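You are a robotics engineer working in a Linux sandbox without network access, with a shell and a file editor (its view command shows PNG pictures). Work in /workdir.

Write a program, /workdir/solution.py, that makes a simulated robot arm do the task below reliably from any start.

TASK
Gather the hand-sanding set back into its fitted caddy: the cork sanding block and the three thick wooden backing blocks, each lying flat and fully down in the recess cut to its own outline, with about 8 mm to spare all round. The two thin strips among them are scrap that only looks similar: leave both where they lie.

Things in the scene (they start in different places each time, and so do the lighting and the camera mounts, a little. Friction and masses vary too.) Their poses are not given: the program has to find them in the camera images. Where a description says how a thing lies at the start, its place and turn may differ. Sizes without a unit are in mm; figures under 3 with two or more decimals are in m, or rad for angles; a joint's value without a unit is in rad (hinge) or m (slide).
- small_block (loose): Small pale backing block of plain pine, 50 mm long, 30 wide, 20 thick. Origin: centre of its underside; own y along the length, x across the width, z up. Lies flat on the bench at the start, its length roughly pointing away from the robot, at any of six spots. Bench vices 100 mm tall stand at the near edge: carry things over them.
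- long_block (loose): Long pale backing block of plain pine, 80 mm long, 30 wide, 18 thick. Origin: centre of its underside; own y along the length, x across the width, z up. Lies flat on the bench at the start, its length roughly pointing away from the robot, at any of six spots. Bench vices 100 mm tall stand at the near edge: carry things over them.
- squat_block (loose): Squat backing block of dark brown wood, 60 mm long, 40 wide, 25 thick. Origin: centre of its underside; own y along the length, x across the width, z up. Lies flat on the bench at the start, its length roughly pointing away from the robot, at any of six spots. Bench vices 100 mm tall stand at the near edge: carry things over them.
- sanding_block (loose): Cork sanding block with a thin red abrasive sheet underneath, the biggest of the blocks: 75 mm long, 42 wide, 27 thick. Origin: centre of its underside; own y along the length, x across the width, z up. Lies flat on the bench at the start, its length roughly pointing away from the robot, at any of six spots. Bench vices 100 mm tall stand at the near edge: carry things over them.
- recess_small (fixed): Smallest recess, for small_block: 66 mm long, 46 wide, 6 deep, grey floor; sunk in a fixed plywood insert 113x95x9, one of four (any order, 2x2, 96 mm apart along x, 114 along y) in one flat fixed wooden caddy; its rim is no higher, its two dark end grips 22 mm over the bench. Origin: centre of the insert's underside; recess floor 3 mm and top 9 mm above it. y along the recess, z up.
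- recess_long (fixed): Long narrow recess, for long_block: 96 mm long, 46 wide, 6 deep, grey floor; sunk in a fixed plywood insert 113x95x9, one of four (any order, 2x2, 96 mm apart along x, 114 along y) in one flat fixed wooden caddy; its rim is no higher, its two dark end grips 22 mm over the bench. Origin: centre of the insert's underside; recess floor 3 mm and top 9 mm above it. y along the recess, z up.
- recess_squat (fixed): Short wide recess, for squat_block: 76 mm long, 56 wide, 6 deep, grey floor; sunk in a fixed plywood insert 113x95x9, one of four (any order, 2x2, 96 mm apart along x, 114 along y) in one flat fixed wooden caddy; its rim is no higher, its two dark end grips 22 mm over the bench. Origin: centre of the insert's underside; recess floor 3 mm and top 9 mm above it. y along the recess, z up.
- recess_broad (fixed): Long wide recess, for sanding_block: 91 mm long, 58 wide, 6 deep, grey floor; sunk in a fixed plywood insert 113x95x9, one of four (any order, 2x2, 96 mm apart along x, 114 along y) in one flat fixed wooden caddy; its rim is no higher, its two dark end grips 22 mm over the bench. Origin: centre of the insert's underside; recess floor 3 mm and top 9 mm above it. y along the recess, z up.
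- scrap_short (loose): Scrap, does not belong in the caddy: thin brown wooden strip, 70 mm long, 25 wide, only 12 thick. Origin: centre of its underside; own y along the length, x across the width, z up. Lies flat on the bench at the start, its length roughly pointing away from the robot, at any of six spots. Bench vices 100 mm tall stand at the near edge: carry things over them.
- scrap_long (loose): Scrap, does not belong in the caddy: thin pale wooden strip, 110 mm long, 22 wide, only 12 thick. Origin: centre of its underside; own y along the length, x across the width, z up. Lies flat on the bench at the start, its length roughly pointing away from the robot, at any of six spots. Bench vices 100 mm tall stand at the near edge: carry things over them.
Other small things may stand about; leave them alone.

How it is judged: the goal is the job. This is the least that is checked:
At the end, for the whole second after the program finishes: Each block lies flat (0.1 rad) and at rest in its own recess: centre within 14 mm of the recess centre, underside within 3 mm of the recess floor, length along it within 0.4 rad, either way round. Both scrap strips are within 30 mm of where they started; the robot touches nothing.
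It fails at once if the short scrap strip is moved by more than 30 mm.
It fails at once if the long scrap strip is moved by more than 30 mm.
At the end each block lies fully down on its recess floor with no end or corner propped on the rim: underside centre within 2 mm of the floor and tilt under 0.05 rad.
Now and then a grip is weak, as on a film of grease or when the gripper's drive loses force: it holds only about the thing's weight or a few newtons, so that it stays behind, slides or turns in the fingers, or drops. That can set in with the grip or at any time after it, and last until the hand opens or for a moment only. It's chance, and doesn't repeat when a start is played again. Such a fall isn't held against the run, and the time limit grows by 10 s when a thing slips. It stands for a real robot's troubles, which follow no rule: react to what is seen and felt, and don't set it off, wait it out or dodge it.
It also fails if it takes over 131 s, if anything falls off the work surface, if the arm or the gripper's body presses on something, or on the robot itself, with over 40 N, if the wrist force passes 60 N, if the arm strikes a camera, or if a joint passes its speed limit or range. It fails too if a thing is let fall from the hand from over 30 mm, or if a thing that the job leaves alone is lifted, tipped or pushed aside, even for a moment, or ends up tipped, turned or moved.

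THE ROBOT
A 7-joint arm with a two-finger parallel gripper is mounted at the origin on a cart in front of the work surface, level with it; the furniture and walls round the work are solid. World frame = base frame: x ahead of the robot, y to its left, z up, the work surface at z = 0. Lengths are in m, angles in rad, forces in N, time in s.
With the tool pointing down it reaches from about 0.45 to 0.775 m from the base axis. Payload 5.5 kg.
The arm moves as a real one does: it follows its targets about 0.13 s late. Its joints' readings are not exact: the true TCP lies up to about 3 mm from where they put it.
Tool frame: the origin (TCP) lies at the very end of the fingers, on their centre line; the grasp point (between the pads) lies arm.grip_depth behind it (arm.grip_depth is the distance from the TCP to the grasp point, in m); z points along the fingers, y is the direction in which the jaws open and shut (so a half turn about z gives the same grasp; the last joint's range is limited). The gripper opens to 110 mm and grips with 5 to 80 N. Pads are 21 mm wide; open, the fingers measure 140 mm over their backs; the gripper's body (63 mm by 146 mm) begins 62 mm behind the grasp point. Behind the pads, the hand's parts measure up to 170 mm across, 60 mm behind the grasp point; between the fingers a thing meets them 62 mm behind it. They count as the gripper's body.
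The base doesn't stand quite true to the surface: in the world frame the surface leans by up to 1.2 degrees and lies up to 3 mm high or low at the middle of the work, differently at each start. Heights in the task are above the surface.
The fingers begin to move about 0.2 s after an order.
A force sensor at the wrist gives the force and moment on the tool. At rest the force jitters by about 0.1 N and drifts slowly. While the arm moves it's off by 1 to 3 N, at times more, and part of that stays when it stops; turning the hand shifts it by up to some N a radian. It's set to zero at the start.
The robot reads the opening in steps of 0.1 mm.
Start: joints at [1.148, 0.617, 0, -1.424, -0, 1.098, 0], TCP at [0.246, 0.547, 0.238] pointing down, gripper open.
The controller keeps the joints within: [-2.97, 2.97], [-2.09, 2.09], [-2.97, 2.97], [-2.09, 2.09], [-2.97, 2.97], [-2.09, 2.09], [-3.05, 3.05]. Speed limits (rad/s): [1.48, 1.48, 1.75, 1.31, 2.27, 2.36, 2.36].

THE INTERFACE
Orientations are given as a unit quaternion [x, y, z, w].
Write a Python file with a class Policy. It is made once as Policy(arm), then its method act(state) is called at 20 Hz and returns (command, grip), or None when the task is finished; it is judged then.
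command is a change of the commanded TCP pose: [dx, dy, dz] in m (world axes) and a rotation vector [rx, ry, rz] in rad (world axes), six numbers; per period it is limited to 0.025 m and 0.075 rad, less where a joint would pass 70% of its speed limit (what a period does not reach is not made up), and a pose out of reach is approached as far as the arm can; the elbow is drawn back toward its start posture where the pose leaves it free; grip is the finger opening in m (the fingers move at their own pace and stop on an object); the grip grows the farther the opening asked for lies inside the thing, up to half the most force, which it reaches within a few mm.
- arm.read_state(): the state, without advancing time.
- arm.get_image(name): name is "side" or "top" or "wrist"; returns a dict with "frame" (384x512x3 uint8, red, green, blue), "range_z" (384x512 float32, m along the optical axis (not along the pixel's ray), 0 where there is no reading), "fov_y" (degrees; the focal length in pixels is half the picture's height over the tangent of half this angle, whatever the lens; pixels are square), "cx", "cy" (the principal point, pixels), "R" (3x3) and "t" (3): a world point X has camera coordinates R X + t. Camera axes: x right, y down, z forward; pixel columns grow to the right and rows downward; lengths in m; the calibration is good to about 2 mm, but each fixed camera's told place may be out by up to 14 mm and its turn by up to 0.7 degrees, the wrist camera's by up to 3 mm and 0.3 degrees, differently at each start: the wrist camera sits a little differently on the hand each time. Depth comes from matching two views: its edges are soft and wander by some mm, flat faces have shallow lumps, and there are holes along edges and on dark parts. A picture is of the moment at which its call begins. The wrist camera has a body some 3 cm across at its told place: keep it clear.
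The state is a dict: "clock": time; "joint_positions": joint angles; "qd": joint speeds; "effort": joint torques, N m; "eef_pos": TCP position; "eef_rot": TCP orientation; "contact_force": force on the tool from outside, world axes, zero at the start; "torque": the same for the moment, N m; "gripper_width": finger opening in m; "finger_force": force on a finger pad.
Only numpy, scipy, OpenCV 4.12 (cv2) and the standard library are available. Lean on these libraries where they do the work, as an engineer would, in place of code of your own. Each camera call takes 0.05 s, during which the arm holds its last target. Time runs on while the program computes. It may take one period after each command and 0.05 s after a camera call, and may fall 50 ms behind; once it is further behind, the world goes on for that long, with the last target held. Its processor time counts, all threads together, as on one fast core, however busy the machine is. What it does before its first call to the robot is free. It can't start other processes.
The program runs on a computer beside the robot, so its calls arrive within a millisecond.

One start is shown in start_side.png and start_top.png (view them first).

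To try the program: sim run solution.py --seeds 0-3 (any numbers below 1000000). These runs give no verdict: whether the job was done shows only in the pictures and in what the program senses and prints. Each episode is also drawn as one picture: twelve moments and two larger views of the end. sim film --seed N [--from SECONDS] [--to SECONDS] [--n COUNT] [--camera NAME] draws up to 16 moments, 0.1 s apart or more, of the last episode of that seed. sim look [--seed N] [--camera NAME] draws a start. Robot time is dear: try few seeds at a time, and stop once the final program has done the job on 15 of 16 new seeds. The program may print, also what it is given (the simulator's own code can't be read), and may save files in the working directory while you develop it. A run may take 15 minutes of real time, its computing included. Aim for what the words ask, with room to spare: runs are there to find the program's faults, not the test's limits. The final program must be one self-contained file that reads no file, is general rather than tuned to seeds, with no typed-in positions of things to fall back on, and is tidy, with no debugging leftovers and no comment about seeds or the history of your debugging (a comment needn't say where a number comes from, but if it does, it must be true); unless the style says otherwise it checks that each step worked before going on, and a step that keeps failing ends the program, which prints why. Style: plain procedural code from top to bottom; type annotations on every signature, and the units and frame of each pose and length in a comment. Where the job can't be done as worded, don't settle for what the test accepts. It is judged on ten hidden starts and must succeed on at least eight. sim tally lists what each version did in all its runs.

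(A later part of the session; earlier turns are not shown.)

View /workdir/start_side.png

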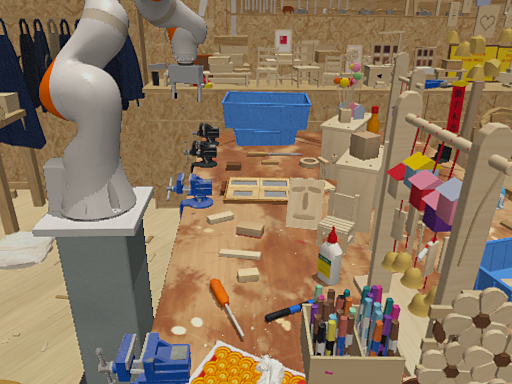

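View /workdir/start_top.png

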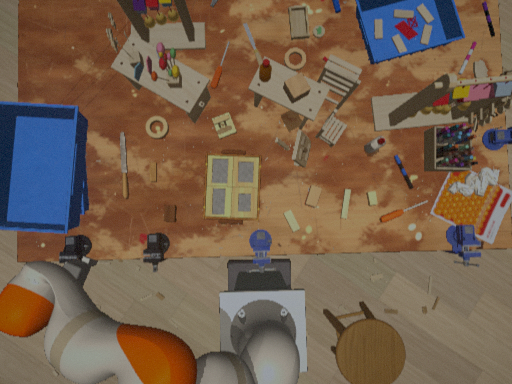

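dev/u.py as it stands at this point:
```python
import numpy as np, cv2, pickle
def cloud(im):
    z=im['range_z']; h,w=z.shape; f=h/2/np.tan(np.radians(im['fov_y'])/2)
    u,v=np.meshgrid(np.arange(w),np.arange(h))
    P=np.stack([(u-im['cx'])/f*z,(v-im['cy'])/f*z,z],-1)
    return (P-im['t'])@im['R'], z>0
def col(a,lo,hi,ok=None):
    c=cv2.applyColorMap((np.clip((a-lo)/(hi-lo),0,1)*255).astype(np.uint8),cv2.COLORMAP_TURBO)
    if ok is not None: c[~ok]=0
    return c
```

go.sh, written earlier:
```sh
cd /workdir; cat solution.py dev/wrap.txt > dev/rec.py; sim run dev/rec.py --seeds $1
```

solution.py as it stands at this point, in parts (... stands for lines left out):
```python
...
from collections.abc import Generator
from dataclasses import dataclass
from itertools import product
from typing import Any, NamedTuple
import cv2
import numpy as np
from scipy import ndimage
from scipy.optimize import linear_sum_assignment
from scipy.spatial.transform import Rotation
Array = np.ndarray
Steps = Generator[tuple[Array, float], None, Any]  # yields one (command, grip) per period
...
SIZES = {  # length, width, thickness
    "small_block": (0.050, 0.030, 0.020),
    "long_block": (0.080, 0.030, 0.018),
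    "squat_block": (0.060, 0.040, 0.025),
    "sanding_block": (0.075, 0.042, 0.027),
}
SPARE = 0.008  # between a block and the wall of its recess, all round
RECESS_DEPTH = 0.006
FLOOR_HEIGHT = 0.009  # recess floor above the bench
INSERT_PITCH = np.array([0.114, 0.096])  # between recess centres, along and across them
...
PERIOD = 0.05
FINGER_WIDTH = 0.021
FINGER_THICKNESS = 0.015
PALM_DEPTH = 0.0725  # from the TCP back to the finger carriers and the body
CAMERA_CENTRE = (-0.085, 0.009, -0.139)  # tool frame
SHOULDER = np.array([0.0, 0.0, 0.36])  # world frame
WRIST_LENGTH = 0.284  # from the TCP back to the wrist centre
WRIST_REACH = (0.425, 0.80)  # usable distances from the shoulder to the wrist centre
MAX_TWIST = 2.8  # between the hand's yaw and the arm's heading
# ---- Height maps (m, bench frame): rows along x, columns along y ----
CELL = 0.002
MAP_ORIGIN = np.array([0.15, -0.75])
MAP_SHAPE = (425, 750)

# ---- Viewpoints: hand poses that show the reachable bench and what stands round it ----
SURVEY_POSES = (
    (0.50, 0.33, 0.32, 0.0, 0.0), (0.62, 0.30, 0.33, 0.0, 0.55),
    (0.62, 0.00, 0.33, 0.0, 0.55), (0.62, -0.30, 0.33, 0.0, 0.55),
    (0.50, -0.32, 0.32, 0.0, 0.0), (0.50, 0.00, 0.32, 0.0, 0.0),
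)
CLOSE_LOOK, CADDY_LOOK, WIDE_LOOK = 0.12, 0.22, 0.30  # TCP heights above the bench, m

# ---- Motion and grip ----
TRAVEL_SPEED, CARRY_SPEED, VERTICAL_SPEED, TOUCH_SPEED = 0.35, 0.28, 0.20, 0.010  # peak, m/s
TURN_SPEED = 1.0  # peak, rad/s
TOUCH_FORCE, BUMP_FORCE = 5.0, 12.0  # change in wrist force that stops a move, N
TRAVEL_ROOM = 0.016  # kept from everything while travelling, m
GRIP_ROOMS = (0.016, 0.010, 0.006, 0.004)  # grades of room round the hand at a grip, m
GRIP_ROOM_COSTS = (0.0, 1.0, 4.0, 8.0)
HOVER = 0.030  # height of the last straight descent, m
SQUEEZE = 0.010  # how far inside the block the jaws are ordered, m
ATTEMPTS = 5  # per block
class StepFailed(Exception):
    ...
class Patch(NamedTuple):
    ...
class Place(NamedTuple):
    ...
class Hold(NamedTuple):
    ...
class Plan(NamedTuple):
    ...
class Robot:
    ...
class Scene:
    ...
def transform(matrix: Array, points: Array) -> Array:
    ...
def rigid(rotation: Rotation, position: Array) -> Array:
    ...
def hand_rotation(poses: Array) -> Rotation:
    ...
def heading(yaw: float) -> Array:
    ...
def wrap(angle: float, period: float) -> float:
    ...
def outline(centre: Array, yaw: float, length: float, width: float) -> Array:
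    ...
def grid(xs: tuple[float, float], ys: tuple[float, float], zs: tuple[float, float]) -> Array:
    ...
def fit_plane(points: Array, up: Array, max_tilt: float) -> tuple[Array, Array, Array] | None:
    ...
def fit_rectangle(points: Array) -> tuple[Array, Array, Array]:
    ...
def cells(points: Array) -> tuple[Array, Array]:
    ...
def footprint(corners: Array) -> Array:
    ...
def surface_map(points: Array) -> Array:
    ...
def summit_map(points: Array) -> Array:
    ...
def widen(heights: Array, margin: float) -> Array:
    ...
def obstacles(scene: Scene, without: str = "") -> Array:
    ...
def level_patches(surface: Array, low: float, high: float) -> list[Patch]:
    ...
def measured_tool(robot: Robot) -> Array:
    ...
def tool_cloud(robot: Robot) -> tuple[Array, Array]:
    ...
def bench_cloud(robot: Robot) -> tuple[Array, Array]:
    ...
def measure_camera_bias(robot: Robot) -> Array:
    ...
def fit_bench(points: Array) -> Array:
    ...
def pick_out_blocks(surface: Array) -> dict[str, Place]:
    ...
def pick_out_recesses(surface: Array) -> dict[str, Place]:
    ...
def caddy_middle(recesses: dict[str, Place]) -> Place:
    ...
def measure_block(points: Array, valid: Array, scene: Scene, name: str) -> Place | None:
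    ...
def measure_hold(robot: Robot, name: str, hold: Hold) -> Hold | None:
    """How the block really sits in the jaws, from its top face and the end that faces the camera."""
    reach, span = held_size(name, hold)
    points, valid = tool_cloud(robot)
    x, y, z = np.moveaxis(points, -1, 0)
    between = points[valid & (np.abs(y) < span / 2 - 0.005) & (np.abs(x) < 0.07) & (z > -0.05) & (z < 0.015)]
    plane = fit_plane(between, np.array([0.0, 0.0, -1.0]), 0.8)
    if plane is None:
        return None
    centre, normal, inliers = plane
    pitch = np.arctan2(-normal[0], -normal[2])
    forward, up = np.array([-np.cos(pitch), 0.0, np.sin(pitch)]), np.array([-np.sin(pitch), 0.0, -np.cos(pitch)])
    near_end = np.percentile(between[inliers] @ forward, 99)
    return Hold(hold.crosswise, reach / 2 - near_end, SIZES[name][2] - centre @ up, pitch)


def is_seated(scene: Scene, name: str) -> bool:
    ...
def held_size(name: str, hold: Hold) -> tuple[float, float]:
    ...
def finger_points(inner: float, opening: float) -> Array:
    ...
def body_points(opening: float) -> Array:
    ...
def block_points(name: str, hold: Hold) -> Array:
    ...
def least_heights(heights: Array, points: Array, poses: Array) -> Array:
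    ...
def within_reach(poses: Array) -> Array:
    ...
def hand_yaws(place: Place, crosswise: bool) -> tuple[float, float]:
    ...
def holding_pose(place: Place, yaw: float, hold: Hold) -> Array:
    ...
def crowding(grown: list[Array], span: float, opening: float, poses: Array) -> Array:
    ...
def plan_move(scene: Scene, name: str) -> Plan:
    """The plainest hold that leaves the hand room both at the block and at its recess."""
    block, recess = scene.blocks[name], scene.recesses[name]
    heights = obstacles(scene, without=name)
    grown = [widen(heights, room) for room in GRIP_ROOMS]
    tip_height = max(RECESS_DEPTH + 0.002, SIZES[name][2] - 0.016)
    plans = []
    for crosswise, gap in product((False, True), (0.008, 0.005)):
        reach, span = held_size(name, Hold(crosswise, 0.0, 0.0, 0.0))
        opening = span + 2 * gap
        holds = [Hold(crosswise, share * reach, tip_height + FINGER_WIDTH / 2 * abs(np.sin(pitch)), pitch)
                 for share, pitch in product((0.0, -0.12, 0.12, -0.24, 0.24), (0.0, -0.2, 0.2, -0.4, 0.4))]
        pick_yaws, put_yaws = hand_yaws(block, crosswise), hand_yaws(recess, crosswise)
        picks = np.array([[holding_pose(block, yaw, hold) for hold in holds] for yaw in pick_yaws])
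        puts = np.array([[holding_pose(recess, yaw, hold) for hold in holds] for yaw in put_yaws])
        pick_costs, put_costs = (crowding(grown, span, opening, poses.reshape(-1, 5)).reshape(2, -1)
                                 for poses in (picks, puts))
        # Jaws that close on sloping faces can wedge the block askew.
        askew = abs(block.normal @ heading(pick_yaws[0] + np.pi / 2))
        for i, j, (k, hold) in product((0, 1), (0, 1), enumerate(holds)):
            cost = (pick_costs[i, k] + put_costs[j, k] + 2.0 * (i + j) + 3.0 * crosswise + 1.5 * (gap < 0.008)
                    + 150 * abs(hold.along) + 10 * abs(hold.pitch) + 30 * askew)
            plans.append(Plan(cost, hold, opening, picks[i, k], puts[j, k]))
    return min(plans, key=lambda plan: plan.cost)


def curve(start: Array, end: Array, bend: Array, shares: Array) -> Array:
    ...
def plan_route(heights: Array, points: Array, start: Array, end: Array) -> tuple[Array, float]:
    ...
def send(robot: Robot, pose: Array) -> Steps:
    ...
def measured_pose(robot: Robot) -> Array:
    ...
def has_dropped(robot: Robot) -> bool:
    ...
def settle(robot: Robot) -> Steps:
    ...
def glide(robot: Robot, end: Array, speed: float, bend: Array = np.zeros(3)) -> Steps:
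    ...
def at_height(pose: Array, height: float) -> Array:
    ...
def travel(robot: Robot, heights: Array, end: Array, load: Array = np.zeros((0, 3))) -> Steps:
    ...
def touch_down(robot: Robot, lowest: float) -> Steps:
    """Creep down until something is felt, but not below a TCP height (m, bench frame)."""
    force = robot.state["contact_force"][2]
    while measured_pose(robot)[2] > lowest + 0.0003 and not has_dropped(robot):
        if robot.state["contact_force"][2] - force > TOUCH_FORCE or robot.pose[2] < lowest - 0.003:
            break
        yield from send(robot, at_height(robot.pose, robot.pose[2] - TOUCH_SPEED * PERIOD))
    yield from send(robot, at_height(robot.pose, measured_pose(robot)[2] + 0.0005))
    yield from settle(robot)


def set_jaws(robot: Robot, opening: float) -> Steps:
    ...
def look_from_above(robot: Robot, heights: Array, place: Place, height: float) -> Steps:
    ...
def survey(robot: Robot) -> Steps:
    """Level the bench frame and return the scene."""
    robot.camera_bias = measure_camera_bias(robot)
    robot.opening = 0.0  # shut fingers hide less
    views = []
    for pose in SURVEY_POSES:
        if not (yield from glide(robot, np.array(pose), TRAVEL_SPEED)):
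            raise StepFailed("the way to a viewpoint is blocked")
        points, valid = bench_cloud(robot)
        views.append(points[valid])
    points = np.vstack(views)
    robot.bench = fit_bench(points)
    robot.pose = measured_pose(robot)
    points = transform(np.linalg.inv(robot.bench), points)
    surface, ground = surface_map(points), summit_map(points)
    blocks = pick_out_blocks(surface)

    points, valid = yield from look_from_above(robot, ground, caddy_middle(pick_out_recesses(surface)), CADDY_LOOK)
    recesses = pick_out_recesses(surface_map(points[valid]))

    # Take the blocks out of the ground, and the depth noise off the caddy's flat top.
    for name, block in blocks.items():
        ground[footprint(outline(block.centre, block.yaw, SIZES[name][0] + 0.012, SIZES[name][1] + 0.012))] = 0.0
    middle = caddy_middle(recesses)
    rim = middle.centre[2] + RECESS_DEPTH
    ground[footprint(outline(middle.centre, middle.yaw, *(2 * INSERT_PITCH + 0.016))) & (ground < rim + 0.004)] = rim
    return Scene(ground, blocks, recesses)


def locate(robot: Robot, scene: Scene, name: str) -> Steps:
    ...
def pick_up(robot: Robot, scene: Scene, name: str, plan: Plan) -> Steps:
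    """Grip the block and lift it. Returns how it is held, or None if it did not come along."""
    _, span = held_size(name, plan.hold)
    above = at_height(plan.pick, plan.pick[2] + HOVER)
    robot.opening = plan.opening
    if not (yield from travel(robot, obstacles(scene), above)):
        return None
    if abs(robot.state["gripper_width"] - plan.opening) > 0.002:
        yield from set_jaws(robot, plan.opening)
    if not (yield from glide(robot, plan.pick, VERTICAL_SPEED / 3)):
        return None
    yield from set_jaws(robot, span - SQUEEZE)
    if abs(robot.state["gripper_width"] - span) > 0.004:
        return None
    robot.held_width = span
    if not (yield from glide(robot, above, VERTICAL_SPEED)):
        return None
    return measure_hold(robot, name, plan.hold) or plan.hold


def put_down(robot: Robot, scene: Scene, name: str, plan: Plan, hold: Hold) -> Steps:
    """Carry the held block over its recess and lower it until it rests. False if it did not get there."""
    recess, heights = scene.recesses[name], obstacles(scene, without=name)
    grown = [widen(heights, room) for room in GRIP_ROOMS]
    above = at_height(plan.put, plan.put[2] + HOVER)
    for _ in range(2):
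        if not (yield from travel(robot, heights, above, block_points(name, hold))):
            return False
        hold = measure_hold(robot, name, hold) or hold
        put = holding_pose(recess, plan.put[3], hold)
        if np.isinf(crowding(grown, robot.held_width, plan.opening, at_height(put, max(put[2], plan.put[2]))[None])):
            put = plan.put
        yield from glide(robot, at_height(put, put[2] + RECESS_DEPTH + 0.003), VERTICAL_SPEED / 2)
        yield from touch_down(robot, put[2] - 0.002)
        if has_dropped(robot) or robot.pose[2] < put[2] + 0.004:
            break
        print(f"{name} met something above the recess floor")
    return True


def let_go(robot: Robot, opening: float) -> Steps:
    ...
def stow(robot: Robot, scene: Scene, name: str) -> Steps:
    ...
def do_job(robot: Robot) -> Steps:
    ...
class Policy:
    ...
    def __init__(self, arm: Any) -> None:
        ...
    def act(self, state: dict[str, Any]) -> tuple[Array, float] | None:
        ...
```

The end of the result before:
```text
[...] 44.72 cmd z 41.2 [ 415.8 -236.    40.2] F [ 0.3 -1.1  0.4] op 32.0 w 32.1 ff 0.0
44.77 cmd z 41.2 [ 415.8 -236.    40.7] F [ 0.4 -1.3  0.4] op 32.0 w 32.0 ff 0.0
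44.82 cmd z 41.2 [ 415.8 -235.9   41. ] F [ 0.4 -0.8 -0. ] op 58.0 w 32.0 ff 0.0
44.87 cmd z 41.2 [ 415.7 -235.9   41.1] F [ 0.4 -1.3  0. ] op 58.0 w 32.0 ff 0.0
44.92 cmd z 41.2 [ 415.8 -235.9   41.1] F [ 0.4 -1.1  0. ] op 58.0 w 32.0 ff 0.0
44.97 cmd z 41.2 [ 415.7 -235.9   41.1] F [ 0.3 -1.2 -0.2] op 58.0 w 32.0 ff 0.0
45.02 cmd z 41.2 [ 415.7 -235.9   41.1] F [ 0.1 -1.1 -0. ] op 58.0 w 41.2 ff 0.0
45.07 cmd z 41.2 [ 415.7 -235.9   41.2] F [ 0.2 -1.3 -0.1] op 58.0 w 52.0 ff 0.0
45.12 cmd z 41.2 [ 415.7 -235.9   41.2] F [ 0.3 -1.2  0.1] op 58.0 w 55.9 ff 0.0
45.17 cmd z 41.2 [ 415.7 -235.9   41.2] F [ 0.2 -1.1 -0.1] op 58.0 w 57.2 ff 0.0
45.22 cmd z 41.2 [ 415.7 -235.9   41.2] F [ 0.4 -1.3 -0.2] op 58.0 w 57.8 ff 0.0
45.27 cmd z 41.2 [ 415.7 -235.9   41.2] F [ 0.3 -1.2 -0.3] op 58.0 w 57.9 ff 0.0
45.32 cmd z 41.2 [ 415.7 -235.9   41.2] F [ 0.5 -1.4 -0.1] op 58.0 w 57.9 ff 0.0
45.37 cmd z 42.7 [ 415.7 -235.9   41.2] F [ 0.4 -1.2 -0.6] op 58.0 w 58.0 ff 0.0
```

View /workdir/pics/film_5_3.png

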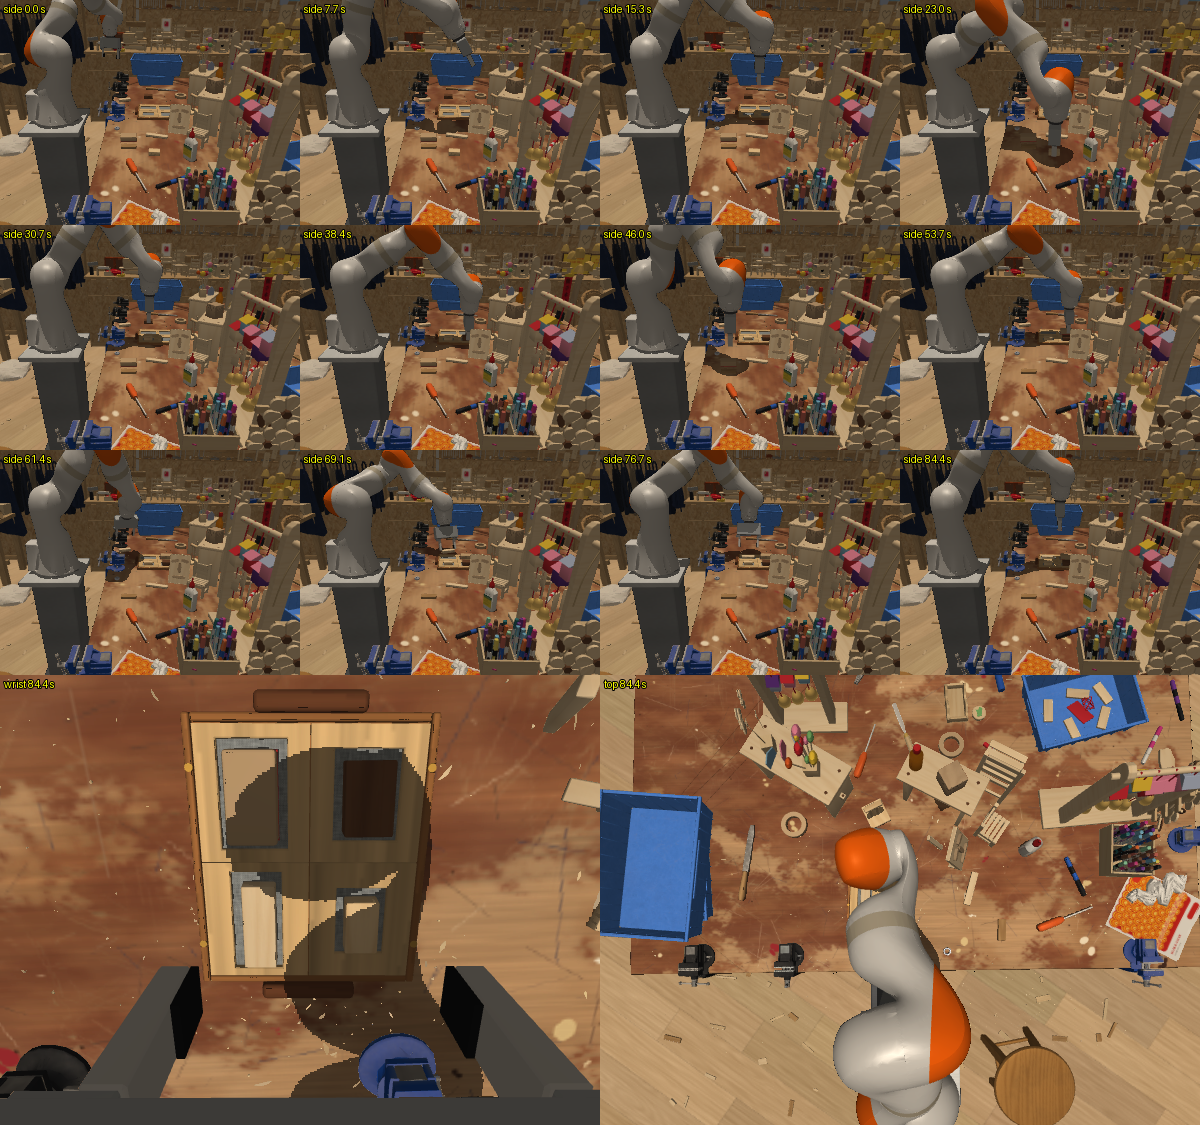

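```bash
cd /workdir/dev; cat > ov.py <<'E'
import sys; sys.path.insert(0,'..')
from u import col,pickle,np,cv2
from solution import *
ims,log,scene,bias,bench=pickle.load(open(f'r_{sys.argv[1]}.pkl','rb'))
sc=Scene(scene[0],{k:Place(*v) for k,v in scene[1].items()},{k:Place(*v) for k,v in scene[2].items()})
class A:
    def get_image(s,n): return s.im
a=A(); r=Robot(a,None,None,None,0,bench,bias)
def draw(img,im,P,c,S):
    T=measured_tool(r); X=transform(bench,P)+T[:3,:3]@bias; X=X@im['R'].T+im['t']; f=192/np.tan(np.radians(im['fov_y'])/2)
    uv=(np.c_[X[:,0]/X[:,2]*f+im['cx'],X[:,1]/X[:,2]*f+im['cy']]+0.5)*S-0.5
    cv2.polylines(img,[np.rint(uv).astype(np.int32)],True,c,1)
out=[]
for t in map(float,sys.argv[2:]):
    st,im,_=min(ims,key=lambda x:abs(x[0]['clock']-t)); r.state=st; a.im=im; S=3
    img=cv2.resize(im['frame'][:,:,::-1],None,fx=S,fy=S,interpolation=cv2.INTER_CUBIC)
    p,v=bench_cloud(r)
    for n,s in SIZES.items():
        rc=sc.recesses[n]; draw(img,im,np.c_[outline(rc.centre,rc.yaw,s[0]+.016,s[1]+.016),np.full(4,rc.centre[2]+.006)],(255,0,0),S)
        b=measure_block(p,v,sc,n)
        if b: draw(img,im,np.c_[outline(b.centre,b.yaw,s[0],s[1]),np.full(4,b.centre[2]+s[2])],(0,255,0),S)
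    out.append(img[50:950,350:1200])
while len(out)%2: out.append(out[0]*0)
cv2.imwrite('a.png',np.vstack([np.hstack(out[i:i+2]) for i in range(0,len(out),2)]))
cv2.imwrite('b.png',cv2.resize(col(sc.ground,0,.2)[::-1,::-1],None,fx=2,fy=2,interpolation=0))
E
python3 ov.py 1978 14.2 42.1 56.1 83
```

View /workdir/dev/a.png

View /workdir/dev/b.png

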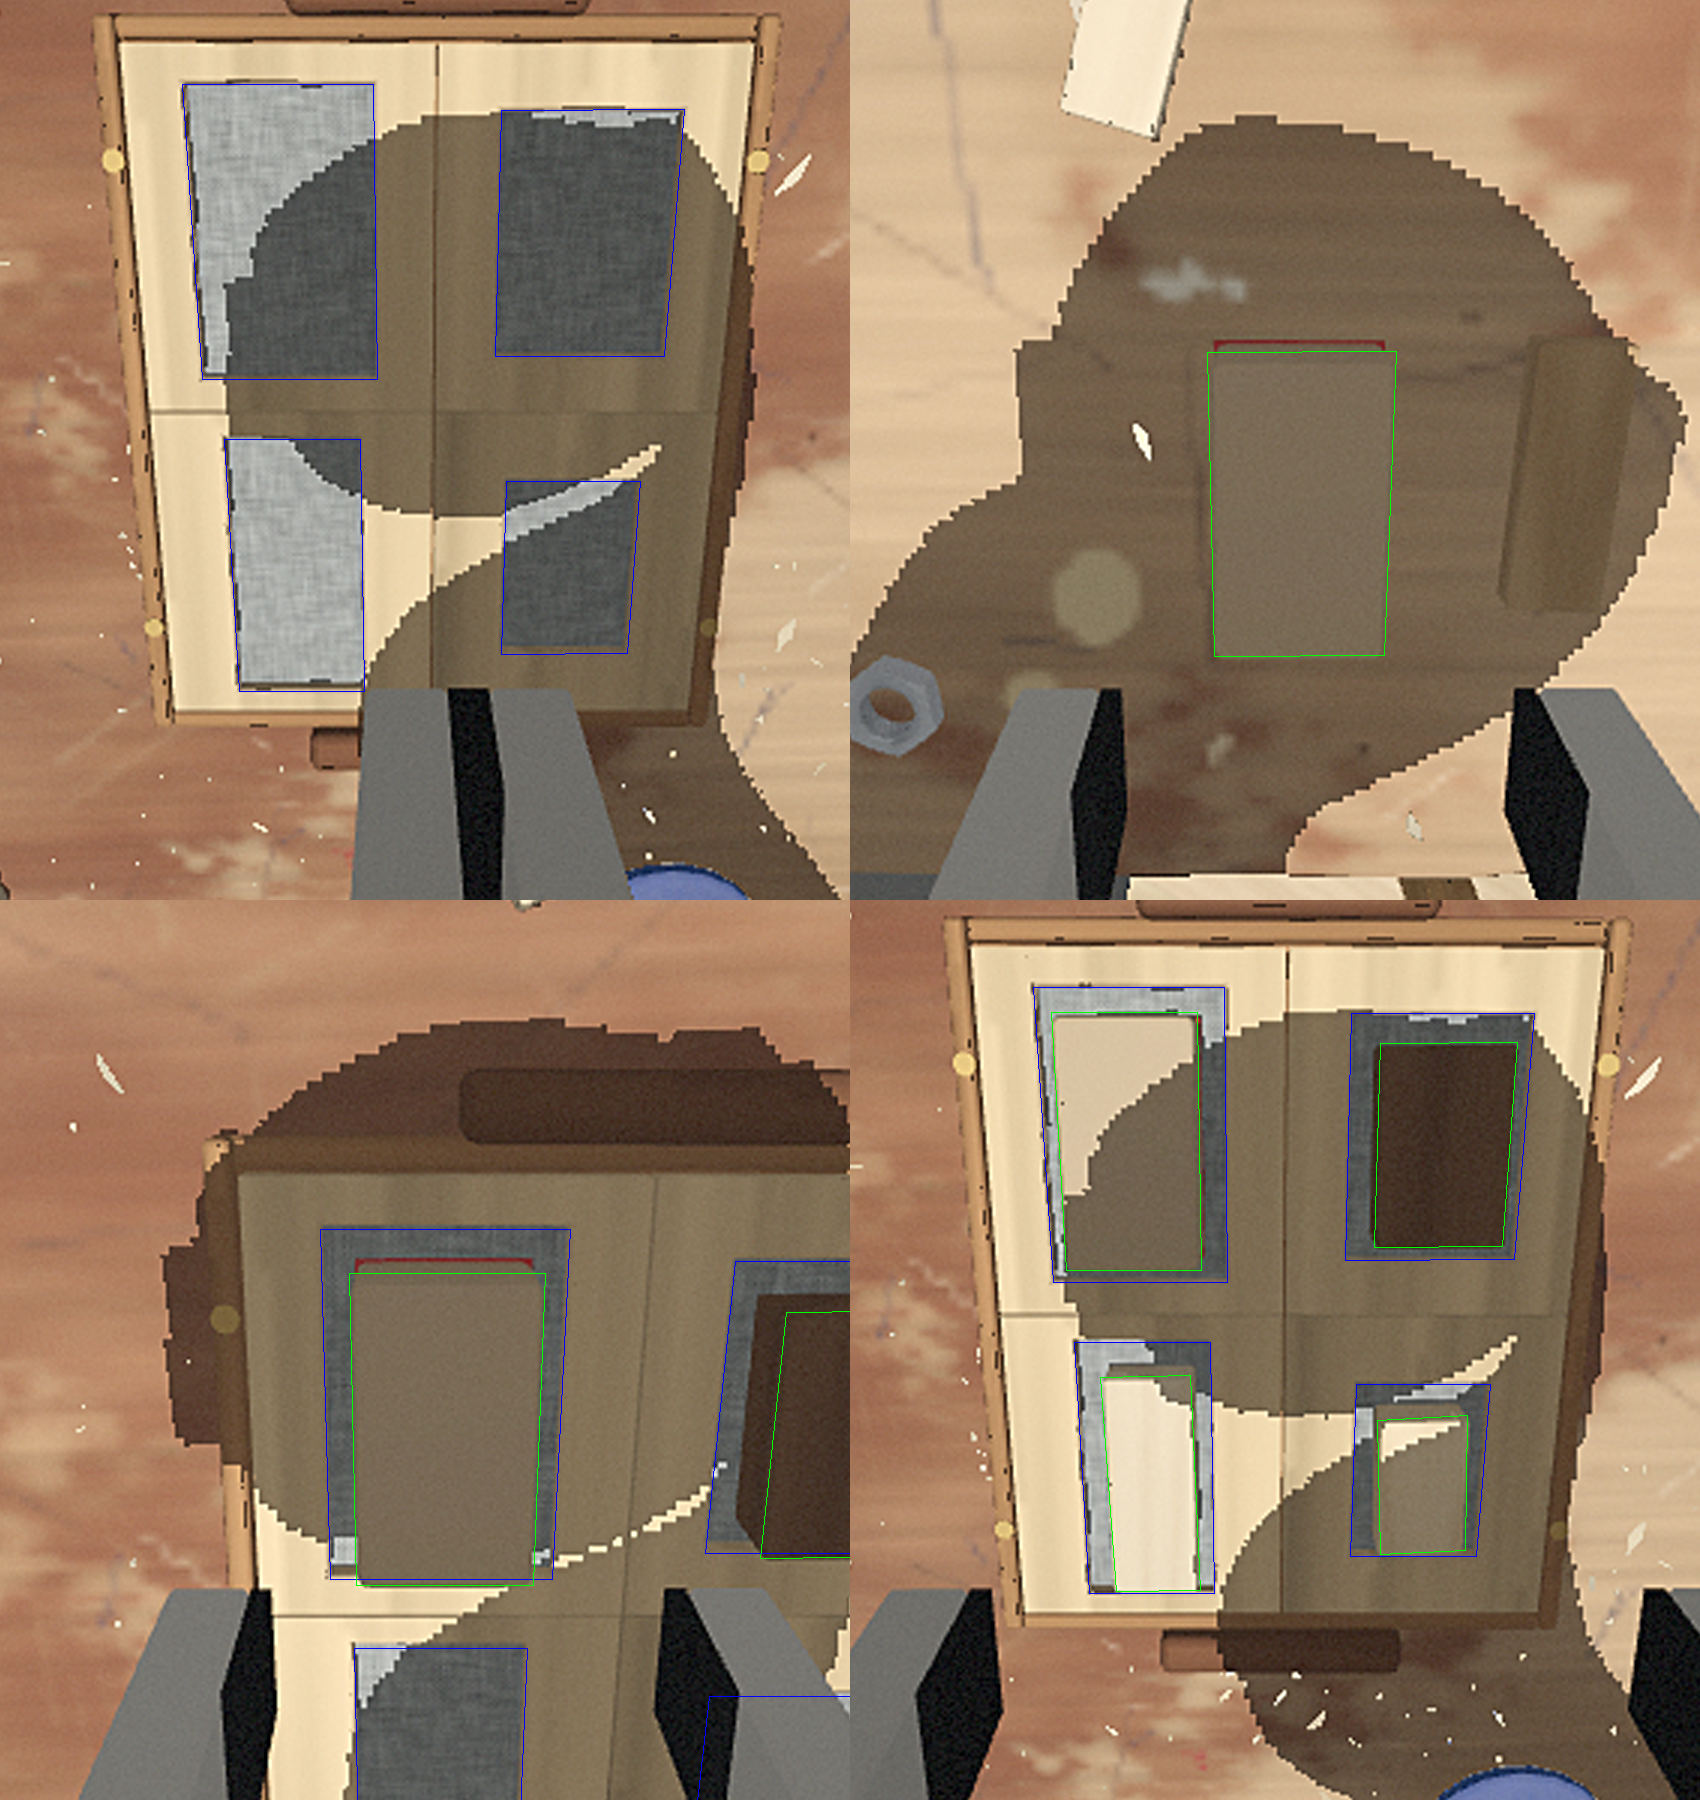

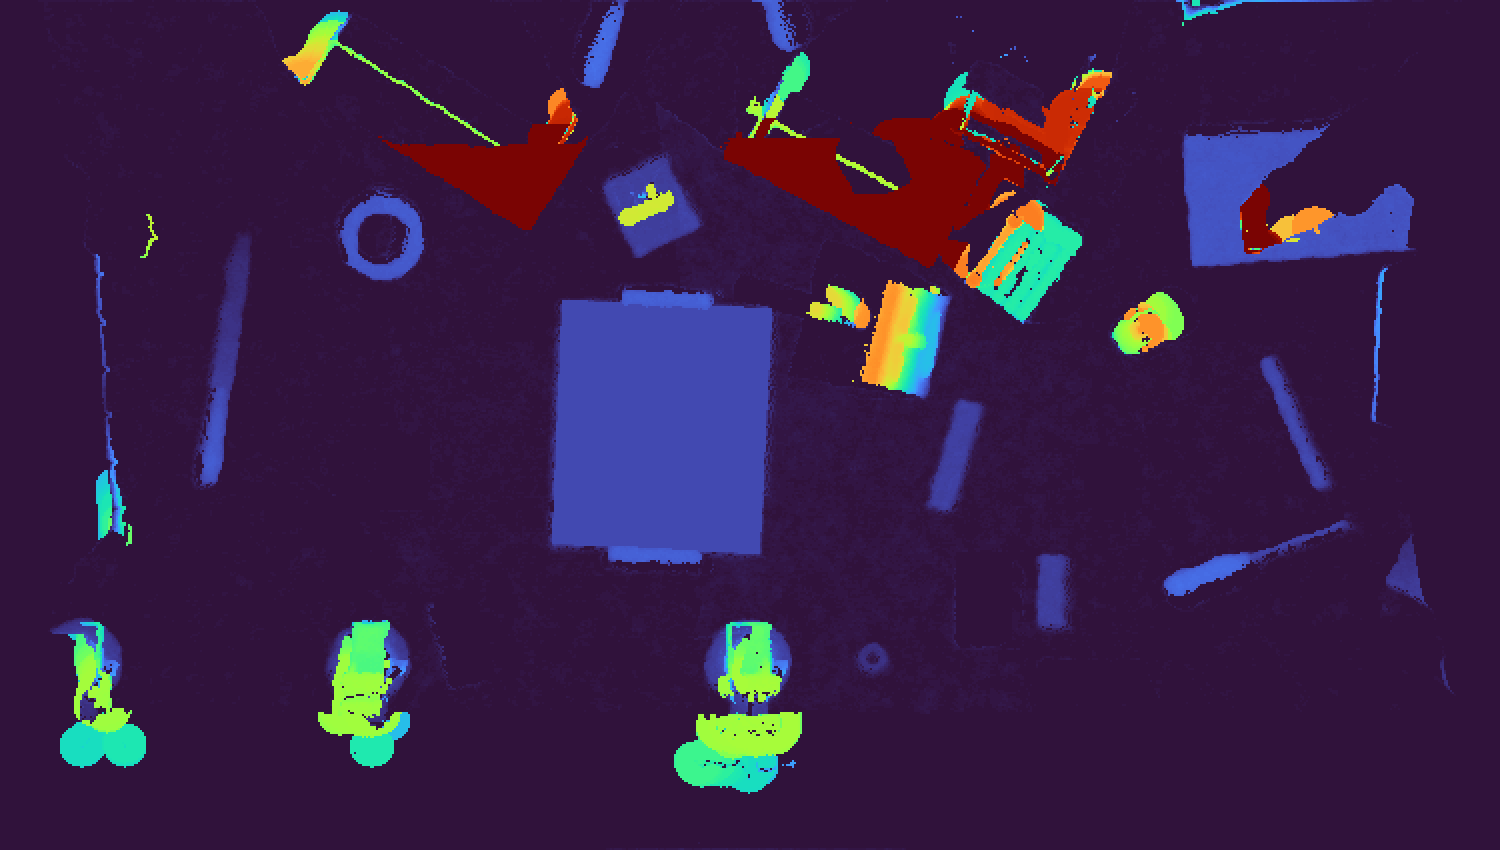

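```bash
cd /workdir; python3 - <<'E'
s=open('solution.py').read()
def rep(a,b):
    global s
    assert s.count(a)==1,a
    s=s.replace(a,b)
rep('''    (0.50, 0.33, 0.32, 0.0, 0.0), (0.62, 0.30, 0.33, 0.0, 0.55),
    (0.62, 0.00, 0.33, 0.0, 0.55), (0.62, -0.30, 0.33, 0.0, 0.55),
    (0.50, -0.32, 0.32, 0.0, 0.0), (0.50, 0.00, 0.32, 0.0, 0.0),
''','''    (0.47, 0.36, 0.32, 0.0, 0.0), (0.61, 0.30, 0.33, 0.0, 0.5),
    (0.61, 0.00, 0.33, 0.0, 0.5), (0.61, -0.30, 0.33, 0.0, 0.5),
    (0.47, -0.33, 0.32, 0.0, 0.0), (0.48, 0.00, 0.32, 0.0, 0.0),
''')
rep("    robot.opening = 0.0  # shut fingers hide less\n","")
rep("0.20, 0.010  # peak","0.20, 0.004  # peak")
rep("TOUCH_FORCE, BUMP_FORCE = 5.0, 12.0","TOUCH_FORCE, BUMP_FORCE = 3.0, 12.0")
rep("near_end = np.percentile(between[inliers] @ forward, 99)","near_end = np.percentile(between[inliers] @ forward, 99) + 0.001  # soft edges round off about 1 mm")
rep('''            cost = (pick_costs[i, k] + put_costs[j, k] + 2.0 * (i + j) + 3.0 * crosswise + 1.5 * (gap < 0.008)
                    + 150 * abs(hold.along) + 10 * abs(hold.pitch) + 30 * askew)
''','''            turning = np.abs(np.diff([look_yaws[0], pick_yaws[i], put_yaws[j], look_yaws[1]])).sum()
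            cost = (pick_costs[i, k] + put_costs[j, k] + 0.7 * turning + 1.0 * crosswise + 1.5 * (gap < 0.008)
                    + 150 * abs(hold.along) + 10 * abs(hold.pitch) + 30 * askew)
''')
rep('''    plans = []
''','''    look_yaws = hand_yaws(block, False)[0], hand_yaws(recess, False)[0]
    plans = []
''')
rep('''    while measured_pose(robot)[2] > lowest + 0.0003 and not has_dropped(robot):
        if robot.state["contact_force"][2] - force > TOUCH_FORCE or robot.pose[2] < lowest - 0.003:
            break
        yield from send(robot, at_height(robot.pose, robot.pose[2] - TOUCH_SPEED * PERIOD))
    yield from send(robot, at_height(robot.pose, measured_pose(robot)[2] + 0.0005))
    yield from settle(robot)
''','''    while robot.pose[2] > lowest and not has_dropped(robot):
        yield from send(robot, at_height(robot.pose, robot.pose[2] - TOUCH_SPEED * PERIOD))
        if robot.state["contact_force"][2] - force > TOUCH_FORCE:
            yield from send(robot, at_height(robot.pose, measured_pose(robot)[2] + 0.0005))
            break
    yield from settle(robot)
''')
rep('''    if not (yield from glide(robot, plan.pick, VERTICAL_SPEED / 3)):
        return None
''','''    # Contact is stiff, so the last 5 mm over anything are covered at a creep.
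    tips_rest = least_heights(widen(obstacles(scene, without=name), 0.004), finger_points(span, plan.opening),
                              plan.pick[None])[0]
    if not (yield from glide(robot, at_height(plan.pick, max(plan.pick[2], tips_rest + 0.005)), VERTICAL_SPEED / 3)):
        return None
    yield from touch_down(robot, plan.pick[2])
''')
a=s.index('        hold = measure_hold(robot, name, hold) or hold'); b=s.index('        yield from touch_down(robot, put[2] - 0.002)')
s=s[:a]+'''        for over_rim in (0.008, 0.002):
            hold = measure_hold(robot, name, hold) or hold
            put = holding_pose(recess, plan.put[3], hold)
            tips_clear = at_height(put, max(put[2], plan.put[2]) + 0.004)
            if np.isinf(crowding(grown, robot.held_width, plan.opening, tips_clear[None])[0]):
                put = plan.put
            load = np.vstack([block_points(name, hold), finger_points(robot.held_width, robot.held_width)])
            on_rim = least_heights(heights, load, put[None])[0]
            yield from glide(robot, at_height(put, on_rim + over_rim), VERTICAL_SPEED / 2)
'''+s[b:]
rep("if has_dropped(robot) or robot.pose[2] < put[2] + 0.004:","if has_dropped(robot) or robot.pose[2] < max(put[2], plan.put[2]) + 0.004:")
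open('solution.py','w').write(s)
w=open('dev/wrap.txt').read()
w=w.replace("    print('    touch rel","    if robot.held_width: print('    touch rel").replace("(a[1],round(float(r.cost),1),_h(r.hold),round(r.opening,3),r.pick,r.put)","(a[1],round(float(r.cost),1),_h(r.hold),round(r.opening,3),round(float(r.pick[3]),2),round(float(r.put[3]),2))")
w=w.replace("        try: r=super()","        if s.robot.held_width and len(s.log)>1 and s.log[-2][0]['finger_force']>30>state['finger_force']: print('    WEAK', round(state['clock'],2), state['eef_pos'])\n        try: r=super()")
w=w.replace("plan_move=_trace(","_pm=plan_move\n_pmt=_trace(")+"\ndef plan_move(sc,n):\n    import sys\n    return _pm(sc,n) if sys._getframe(1).f_code.co_name=='<lambda>' else _pmt(sc,n)\n"
open('dev/wrap.txt','w').write(w)
E
bash dev/go.sh 11,13,21,28 || bash dev/go.sh 11
```

```text
seed 11: ran (68.28 s, 0.47 s of it while the program computed)
  peaks (forces smoothed over 0.04 s; joint_speed as a share of its limit): {'wrist_N': 13.24, 'joint_speed': 0.59}
  printed:
        15.9 measure_block ('sanding_block', array([0.5745, 0.2673, 0.0005]), -0.15, array([0.0043, 0.0007]))
        15.9 plan_move ('sanding_block', 0.1, (False, array([0.   , 0.011, 0.   ])), 0.058, -0.15, -0.21)
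        18.8 measure_hold (False, array([0.0012, 0.0112, 0.0022]))
        20.0 measure_hold (False, array([0.0012, 0.0112, 0.0011]))
        20.5 measure_hold (False, array([0.0012, 0.0112, 0.0019]))
        touch rel put mm -1.1 peak 18.0
        25.2 measure_block ('sanding_block', 'in recess mm', array([ 1.1, -0.4, -0.6]), 'yaw', 0.011, 'tilt', array([0.005 , 0.0014]))
    sanding_block is seated at 25.2 s
        27.7 measure_block ('long_block', array([ 0.4138,  0.4652, -0.0005]), 0.27, array([0.0001, 0.0018]))
        27.7 plan_move ('long_block', 0.4, (False, array([0.   , 0.008, 0.   ])), 0.046, 0.27, -0.21)
        30.6 measure_hold (False, array([0.0006, 0.0084, 0.0005]))
        33.5 measure_hold (False, array([0.0006, 0.0085, 0.0002]))
        34.0 measure_hold (False, array([0.0006, 0.0085, 0.0017]))
        touch rel put mm -1.3 peak 12.8
        38.7 measure_block ('long_block', 'in recess mm', array([-0.1, -0.6, -0.8]), 'yaw', -0.006, 'tilt', array([-0.0007,  0.0049]))
    long_block is seated at 38.7 s
        41.1 measure_block ('squat_block', array([ 0.5143, -0.3671, -0.0014]), 0.09, array([0.0075, 0.0029]))
        41.1 plan_move ('squat_block', 1.4, (False, array([0.0072, 0.009 , 0.    ])), 0.056, 0.09, -0.21)
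        44.2 measure_hold (False, array([0.007 , 0.0093, 0.0022]))
        47.6 measure_hold (False, array([0.007 , 0.0092, 0.0026]))
        48.1 measure_hold (False, array([0.007 , 0.0093, 0.004 ]))
        touch rel put mm -1.5 peak 9.7
        53.1 measure_block ('squat_block', 'in recess mm', array([ 0.2, -0.3, -1.1]), 'yaw', -0.004, 'tilt', array([0.0027, 0.0027]))
    squat_block is seated at 53.1 s
        54.9 measure_block ('small_block', array([ 0.4695, -0.3075, -0.0016]), 0.1, array([0.0064, 0.004 ]))
        54.9 plan_move ('small_block', 2.8, (False, array([0.   , 0.008, 0.   ])), 0.04, 0.1, -0.21)
        57.9 measure_hold (False, array([-0.0001,  0.0083,  0.0041]))
        60.5 measure_hold (False, array([0.    , 0.0083, 0.0043]))
        61.0 measure_hold (False, array([-0.    ,  0.0083,  0.0039]))
        touch rel put mm -2.5 peak 0.6
        65.8 measure_block ('small_block', 'in recess mm', array([ 0. , -0.6, -1.6]), 'yaw', 0.013, 'tilt', array([0.0067, 0.0052]))
    small_block is seated at 65.8 s
        66.9 measure_block ('small_block', 'in recess mm', array([-0.6, -0.7, -0.5]), 'yaw', -0.016, 'tilt', array([0.0087, 0.0101]))
        66.9 measure_block ('long_block', 'in recess mm', array([-1.2, -1.7, -1. ]), 'yaw', -0.011, 'tilt', array([ 0.0018, -0.0032]))
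        66.9 measure_block ('squat_block', 'in recess mm', array([-1.2, -0.9, -0.5]), 'yaw', 0.0, 'tilt', array([0.0005, 0.0049]))
        66.9 measure_block ('sanding_block', 'in recess mm', array([ 2. , -1.5,  0. ]), 'yaw', 0.033, 'tilt', array([ 0.0078, -0.0013]))
    done: all four blocks are seated
    rec 1709 bias [ 0.0017 -0.0002  0.    ]
seed 13: ran (79.51 s, 0.46 s of it while the program computed)
  peaks (forces smoothed over 0.04 s; joint_speed as a share of its limit): {'wrist_N': 14.47, 'joint_speed': 0.51}
  printed:
        17.6 measure_block ('long_block', array([ 0.4572, -0.2515,  0.0003]), 0.03, array([-0.0009,  0.0057]))
        17.6 plan_move ('long_block', 0.3, (False, array([0.   , 0.008, 0.   ])), 0.046, 0.03, -0.11)
        21.0 measure_hold (False, array([0.0003, 0.0075, 0.0013]))
        WEAK 21.11 [ 0.4577 -0.2517  0.0399]
        24.3 measure_hold (False, array([ 0.0002,  0.0122, -0.0097]))
        24.8 measure_hold (False, array([ 0.0003,  0.0122, -0.0095]))
        touch rel put mm -0.1 peak 11.3
        29.3 measure_block ('long_block', 'in recess mm', array([ 0.6, -0.5, -0.3]), 'yaw', 0.006, 'tilt', array([-0.0032,  0.0005]))
    long_block is seated at 29.3 s
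        32.7 measure_block ('sanding_block', array([ 0.5765, -0.2888,  0.0014]), -0.48, array([0.002 , 0.0024]))
        32.7 plan_move ('sanding_block', 0.4, (False, array([0.   , 0.011, 0.   ])), 0.058, -0.48, -0.11)
        35.6 measure_hold (False, array([0.0013, 0.0107, 0.0019]))
        38.3 measure_hold (False, array([0.0012, 0.0107, 0.0027]))
        38.8 measure_hold (False, array([0.0012, 0.0107, 0.0027]))
        touch rel put mm 0.7 peak 16.4
        43.0 measure_block ('sanding_block', 'in recess mm', array([ 1.1, -0.4,  0.6]), 'yaw', -0.001, 'tilt', array([0.0015, 0.0028]))
    sanding_block is seated at 43.0 s
        45.2 measure_block ('small_block', array([0.4505, 0.3783, 0.0008]), 0.28, array([-0.0047, -0.0018]))
        45.2 plan_move ('small_block', 0.3, (False, array([0.   , 0.008, 0.   ])), 0.046, 0.28, -0.11)
        48.0 measure_hold (False, array([0.0004, 0.0077, 0.005 ]))
        WEAK 48.66 [0.4865 0.301  0.0473]
        49.3 measure_hold (False, array([ 0.0005,  0.0101, -0.008 ]))
        49.8 measure_hold (False, array([ 0.0005,  0.01  , -0.007 ]))
        touch rel put mm 0.1 peak 13.2
        54.2 measure_block ('small_block', 'in recess mm', array([ 0.2, -0.7, -0.1]), 'yaw', 0.027, 'tilt', array([-0.0041,  0.0041]))
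    small_block is seated at 54.2 s
        56.9 measure_block ('squat_block', array([ 0.3658, -0.3184,  0.0001]), 0.04, array([-0.0003,  0.0008]))
        56.9 plan_move ('squat_block', 4.3, (True, array([0.   , 0.009, 0.   ])), 0.076, -1.53, -1.68)
        64.1 measure_hold (True, array([0.0001, 0.0088, 0.0089]))
        68.1 measure_hold (True, array([-0.0001,  0.0088,  0.0074]))
        68.8 measure_hold (True, array([-0.    ,  0.0088,  0.008 ]))
        touch rel put mm -0.3 peak 19.3
        76.3 measure_block ('squat_block', 'in recess mm', array([ 1.2, -0.3, -0.6]), 'yaw', -0.0, 'tilt', array([-0.   , -0.002]))
    squat_block is seated at 76.3 s
        78.2 measure_block ('small_block', 'in recess mm', array([ 0.1, -1.5, -0.7]), 'yaw', 0.039, 'tilt', array([-0.0038,  0.0116]))
        78.2 measure_block ('long_block', 'in recess mm', array([ 0.2, -1.4, -0.8]), 'yaw', -0.006, 'tilt', array([-0.0029,  0.0149]))
        78.2 measure_block ('squat_block', 'in recess mm', array([ 0.3, -0.4, -0.4]), 'yaw', 0.023, 'tilt', array([0.002, 0.006]))
        78.2 measure_block ('sanding_block', 'in recess mm', array([ 0.1, -0.6,  0.5]), 'yaw', -0.027, 'tilt', array([0.0038, 0.0079]))
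    done: all four blocks are seated
    rec 4664 bias [-0.0001 -0.0009  0.    ]
seed 21: ran (74.29 s, 0.44 s of it while the program computed)
  peaks (forces smoothed over 0.04 s; joint_speed as a share of its limit): {'wrist_N': 15.25, 'joint_speed': 0.55}
  printed:
        16.4 measure_block ('sanding_block', array([0.4974, 0.4592, 0.0014]), -0.41, array([0.0039, 0.0079]))
        16.4 plan_move ('sanding_block', 0.4, (False, array([0.   , 0.011, 0.   ])), 0.058, -0.41, -0.18)
        19.3 measure_hold (False, array([0.0011, 0.0109, 0.0021]))
        22.0 measure_hold (False, array([0.0012, 0.0108, 0.0024]))
        22.5 measure_hold (False, array([0.0013, 0.0109, 0.0014]))
        touch rel put mm 0.1 peak 10.9
        26.8 measure_block ('sanding_block', 'in recess mm', array([ 0.7, -0.5,  0.2]), 'yaw', -0.007, 'tilt', array([0.0038, 0.0054]))
    sanding_block is seated at 26.8 s
        28.8 measure_block ('small_block', array([ 0.467 , -0.3254, -0.0006]), -0.43, array([0.0041, 0.    ]))
        28.8 plan_move ('small_block', 0.2, (False, array([0.   , 0.008, 0.   ])), 0.046, -0.43, -0.18)
        31.6 measure_hold (False, array([-0.0001,  0.0081,  0.0065]))
        34.2 measure_hold (False, array([0.    , 0.008 , 0.0039]))
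        34.7 measure_hold (False, array([0.    , 0.008 , 0.0039]))
        touch rel put mm -1.3 peak 18.0
        39.4 measure_block ('small_block', 'in recess mm', array([ 0. , -0.3, -1.2]), 'yaw', 0.015, 'tilt', array([0.0036, 0.0003]))
    small_block is seated at 39.4 s
        41.2 measure_block ('long_block', array([ 0.4192, -0.2627, -0.0009]), 0.24, array([-0.0014,  0.0056]))
        41.2 plan_move ('long_block', 1.5, (False, array([0.   , 0.008, 0.   ])), 0.046, 0.24, -0.18)
        44.7 measure_hold (False, array([0.0007, 0.008 , 0.0008]))
        48.5 measure_hold (False, array([0.0007, 0.008 , 0.0025]))
        49.6 measure_hold (False, array([0.0007, 0.008 , 0.0022]))
        touch rel put mm -1.0 peak 18.3
        54.3 measure_block ('long_block', 'in recess mm', array([ 0.3, -0.4, -0.9]), 'yaw', 0.004, 'tilt', array([ 0.0021, -0.0003]))
    long_block is seated at 54.3 s
        56.9 measure_block ('squat_block', array([ 0.6003, -0.3803, -0.    ]), 0.18, array([0.0002, 0.0037]))
        56.9 plan_move ('squat_block', 2.4, (False, array([0.    , 0.0111, 0.2   ])), 0.056, 0.18, -0.18)
        60.6 measure_hold (False, array([0.0007, 0.0115, 0.2005]))
        65.2 measure_hold (False, array([0.0007, 0.0115, 0.2016]))
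        66.7 measure_hold (False, array([0.0006, 0.0115, 0.2018]))
        touch rel put mm -0.7 peak 9.2
        71.9 measure_block ('squat_block', 'in recess mm', array([ 0.3, -0.3, -0.4]), 'yaw', 0.015, 'tilt', array([0.0032, 0.0043]))
    squat_block is seated at 71.9 s
        72.9 measure_block ('small_block', 'in recess mm', array([-0.2, -0.5, -0.5]), 'yaw', 0.014, 'tilt', array([ 0.0108, -0.0151]))
        72.9 measure_block ('long_block', 'in recess mm', array([ 0.3, -1.5, -0.6]), 'yaw', 0.02, 'tilt', array([0.0008, 0.0077]))
        72.9 measure_block ('squat_block', 'in recess mm', array([-0.7, -1. , -0.7]), 'yaw', 0.026, 'tilt', array([ 0.0048, -0.0025]))
        72.9 measure_block ('sanding_block', 'in recess mm', array([-0.6, -0.5,  0.4]), 'yaw', 0.002, 'tilt', array([0.002 , 0.0027]))
    done: all four blocks are seated
    rec 797 bias [-0.0014  0.0006  0.    ]
seed 28: ran (77.12 s, 0.42 s of it while the program computed)
  peaks (forces smoothed over 0.04 s; joint_speed as a share of its limit): {'wrist_N': 13.76, 'joint_speed': 0.7}
  printed:
        16.6 measure_block ('squat_block', array([ 0.519 ,  0.2767, -0.0007]), 0.04, array([0.002 , 0.0045]))
        16.6 plan_move ('squat_block', 0.3, (False, array([0.   , 0.009, 0.   ])), 0.056, 0.04, -0.21)
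        19.6 measure_hold (False, array([0.0008, 0.0093, 0.0021]))
        21.6 measure_hold (False, array([0.0007, 0.0093, 0.0022]))
        22.1 measure_hold (False, array([0.0006, 0.0093, 0.002 ]))
        touch rel put mm -1.4 peak 15.9
        26.9 measure_block ('squat_block', 'in recess mm', array([ 0.7, -0.3, -1. ]), 'yaw', 0.009, 'tilt', array([0.0029, 0.0018]))
    squat_block is seated at 26.9 s
        29.7 measure_block ('small_block', array([ 0.5499,  0.4121, -0.0004]), 0.49, array([-0.0001,  0.0031]))
        29.7 plan_move ('small_block', 0.6, (False, array([0.   , 0.008, 0.   ])), 0.046, 0.49, -0.21)
        33.4 measure_hold (False, array([0.0002, 0.0083, 0.002 ]))
        36.1 measure_hold (False, array([0.0002, 0.0083, 0.0021]))
        37.1 measure_hold (False, array([0.0001, 0.0083, 0.0036]))
        touch rel put mm -1.3 peak 10.2
        41.9 measure_block ('small_block', 'in recess mm', array([ 0.3, -0.5, -0.9]), 'yaw', 0.026, 'tilt', array([0.0004, 0.0034]))
    small_block is seated at 41.9 s
        44.8 measure_block ('long_block', array([ 0.6026, -0.2725, -0.0008]), 0.64, array([-0.0039,  0.0012]))
        44.8 plan_move ('long_block', 0.7, (False, array([0.   , 0.008, 0.   ])), 0.046, 0.64, -0.21)
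        49.0 measure_hold (False, array([0.0009, 0.0082, 0.0004]))
        WEAK 52.52 [0.5098 0.127  0.0565]
        53.0 measure_hold (False, array([ 0.0009,  0.0103, -0.0152]))
        54.3 measure_hold (False, array([ 0.001 ,  0.0103, -0.0143]))
        touch rel put mm -1.5 peak 16.7
        60.1 measure_block ('long_block', 'in recess mm', array([ 0.9, -0.4, -1. ]), 'yaw', 0.012, 'tilt', array([-0.0014,  0.0021]))
    long_block is seated at 60.1 s
        62.4 measure_block ('sanding_block', array([ 0.5297, -0.1551, -0.0002]), 0.34, array([0.0019, 0.0038]))
        62.4 plan_move ('sanding_block', 3.5, (False, array([0.    , 0.0131, 0.2   ])), 0.058, 0.34, -0.21)
        65.5 measure_hold (False, array([0.0018, 0.0138, 0.202 ]))
        WEAK 66.67 [ 0.4977 -0.0038  0.0554]
        67.8 measure_hold (False, array([0.002 , 0.0138, 0.2014]))
        68.5 measure_hold (False, array([0.0018, 0.0138, 0.2026]))
        touch rel put mm -2.5 peak 2.6
        73.9 measure_block ('sanding_block', 'in recess mm', array([ 1.1, -0.2, -0.3]), 'yaw', 0.01, 'tilt', array([0.0002, 0.0049]))
    sanding_block is seated at 73.9 s
        75.8 measure_block ('small_block', 'in recess mm', array([-0.7, -1.6, -0.7]), 'yaw', -0.02, 'tilt', array([0.0088, 0.0118]))
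        75.8 measure_block ('long_block', 'in recess mm', array([ 1.5, -1. , -0.9]), 'yaw', 0.02, 'tilt', array([-0.0003,  0.0078]))
        75.8 measure_block ('squat_block', 'in recess mm', array([-0.7, -0.1, -0.5]), 'yaw', -0.009, 'tilt', array([ 0.0066, -0.0004]))
        75.8 measure_block ('sanding_block', 'in recess mm', array([1.3, 0.3, 0.3]), 'yaw', 0.012, 'tilt', array([0.0038, 0.004 ]))
    done: all four blocks are seated
    rec 2251 bias [-0.0017  0.002   0.    ]
seed 11 drawn, picture: /workdir/pics/film_9_11.png
seed 13 drawn, picture: /workdir/pics/film_9_13.png
seed 21 drawn, picture: /workdir/pics/film_9_21.png
seed 28 drawn, picture: /workdir/pics/film_9_28.png
4 run
```

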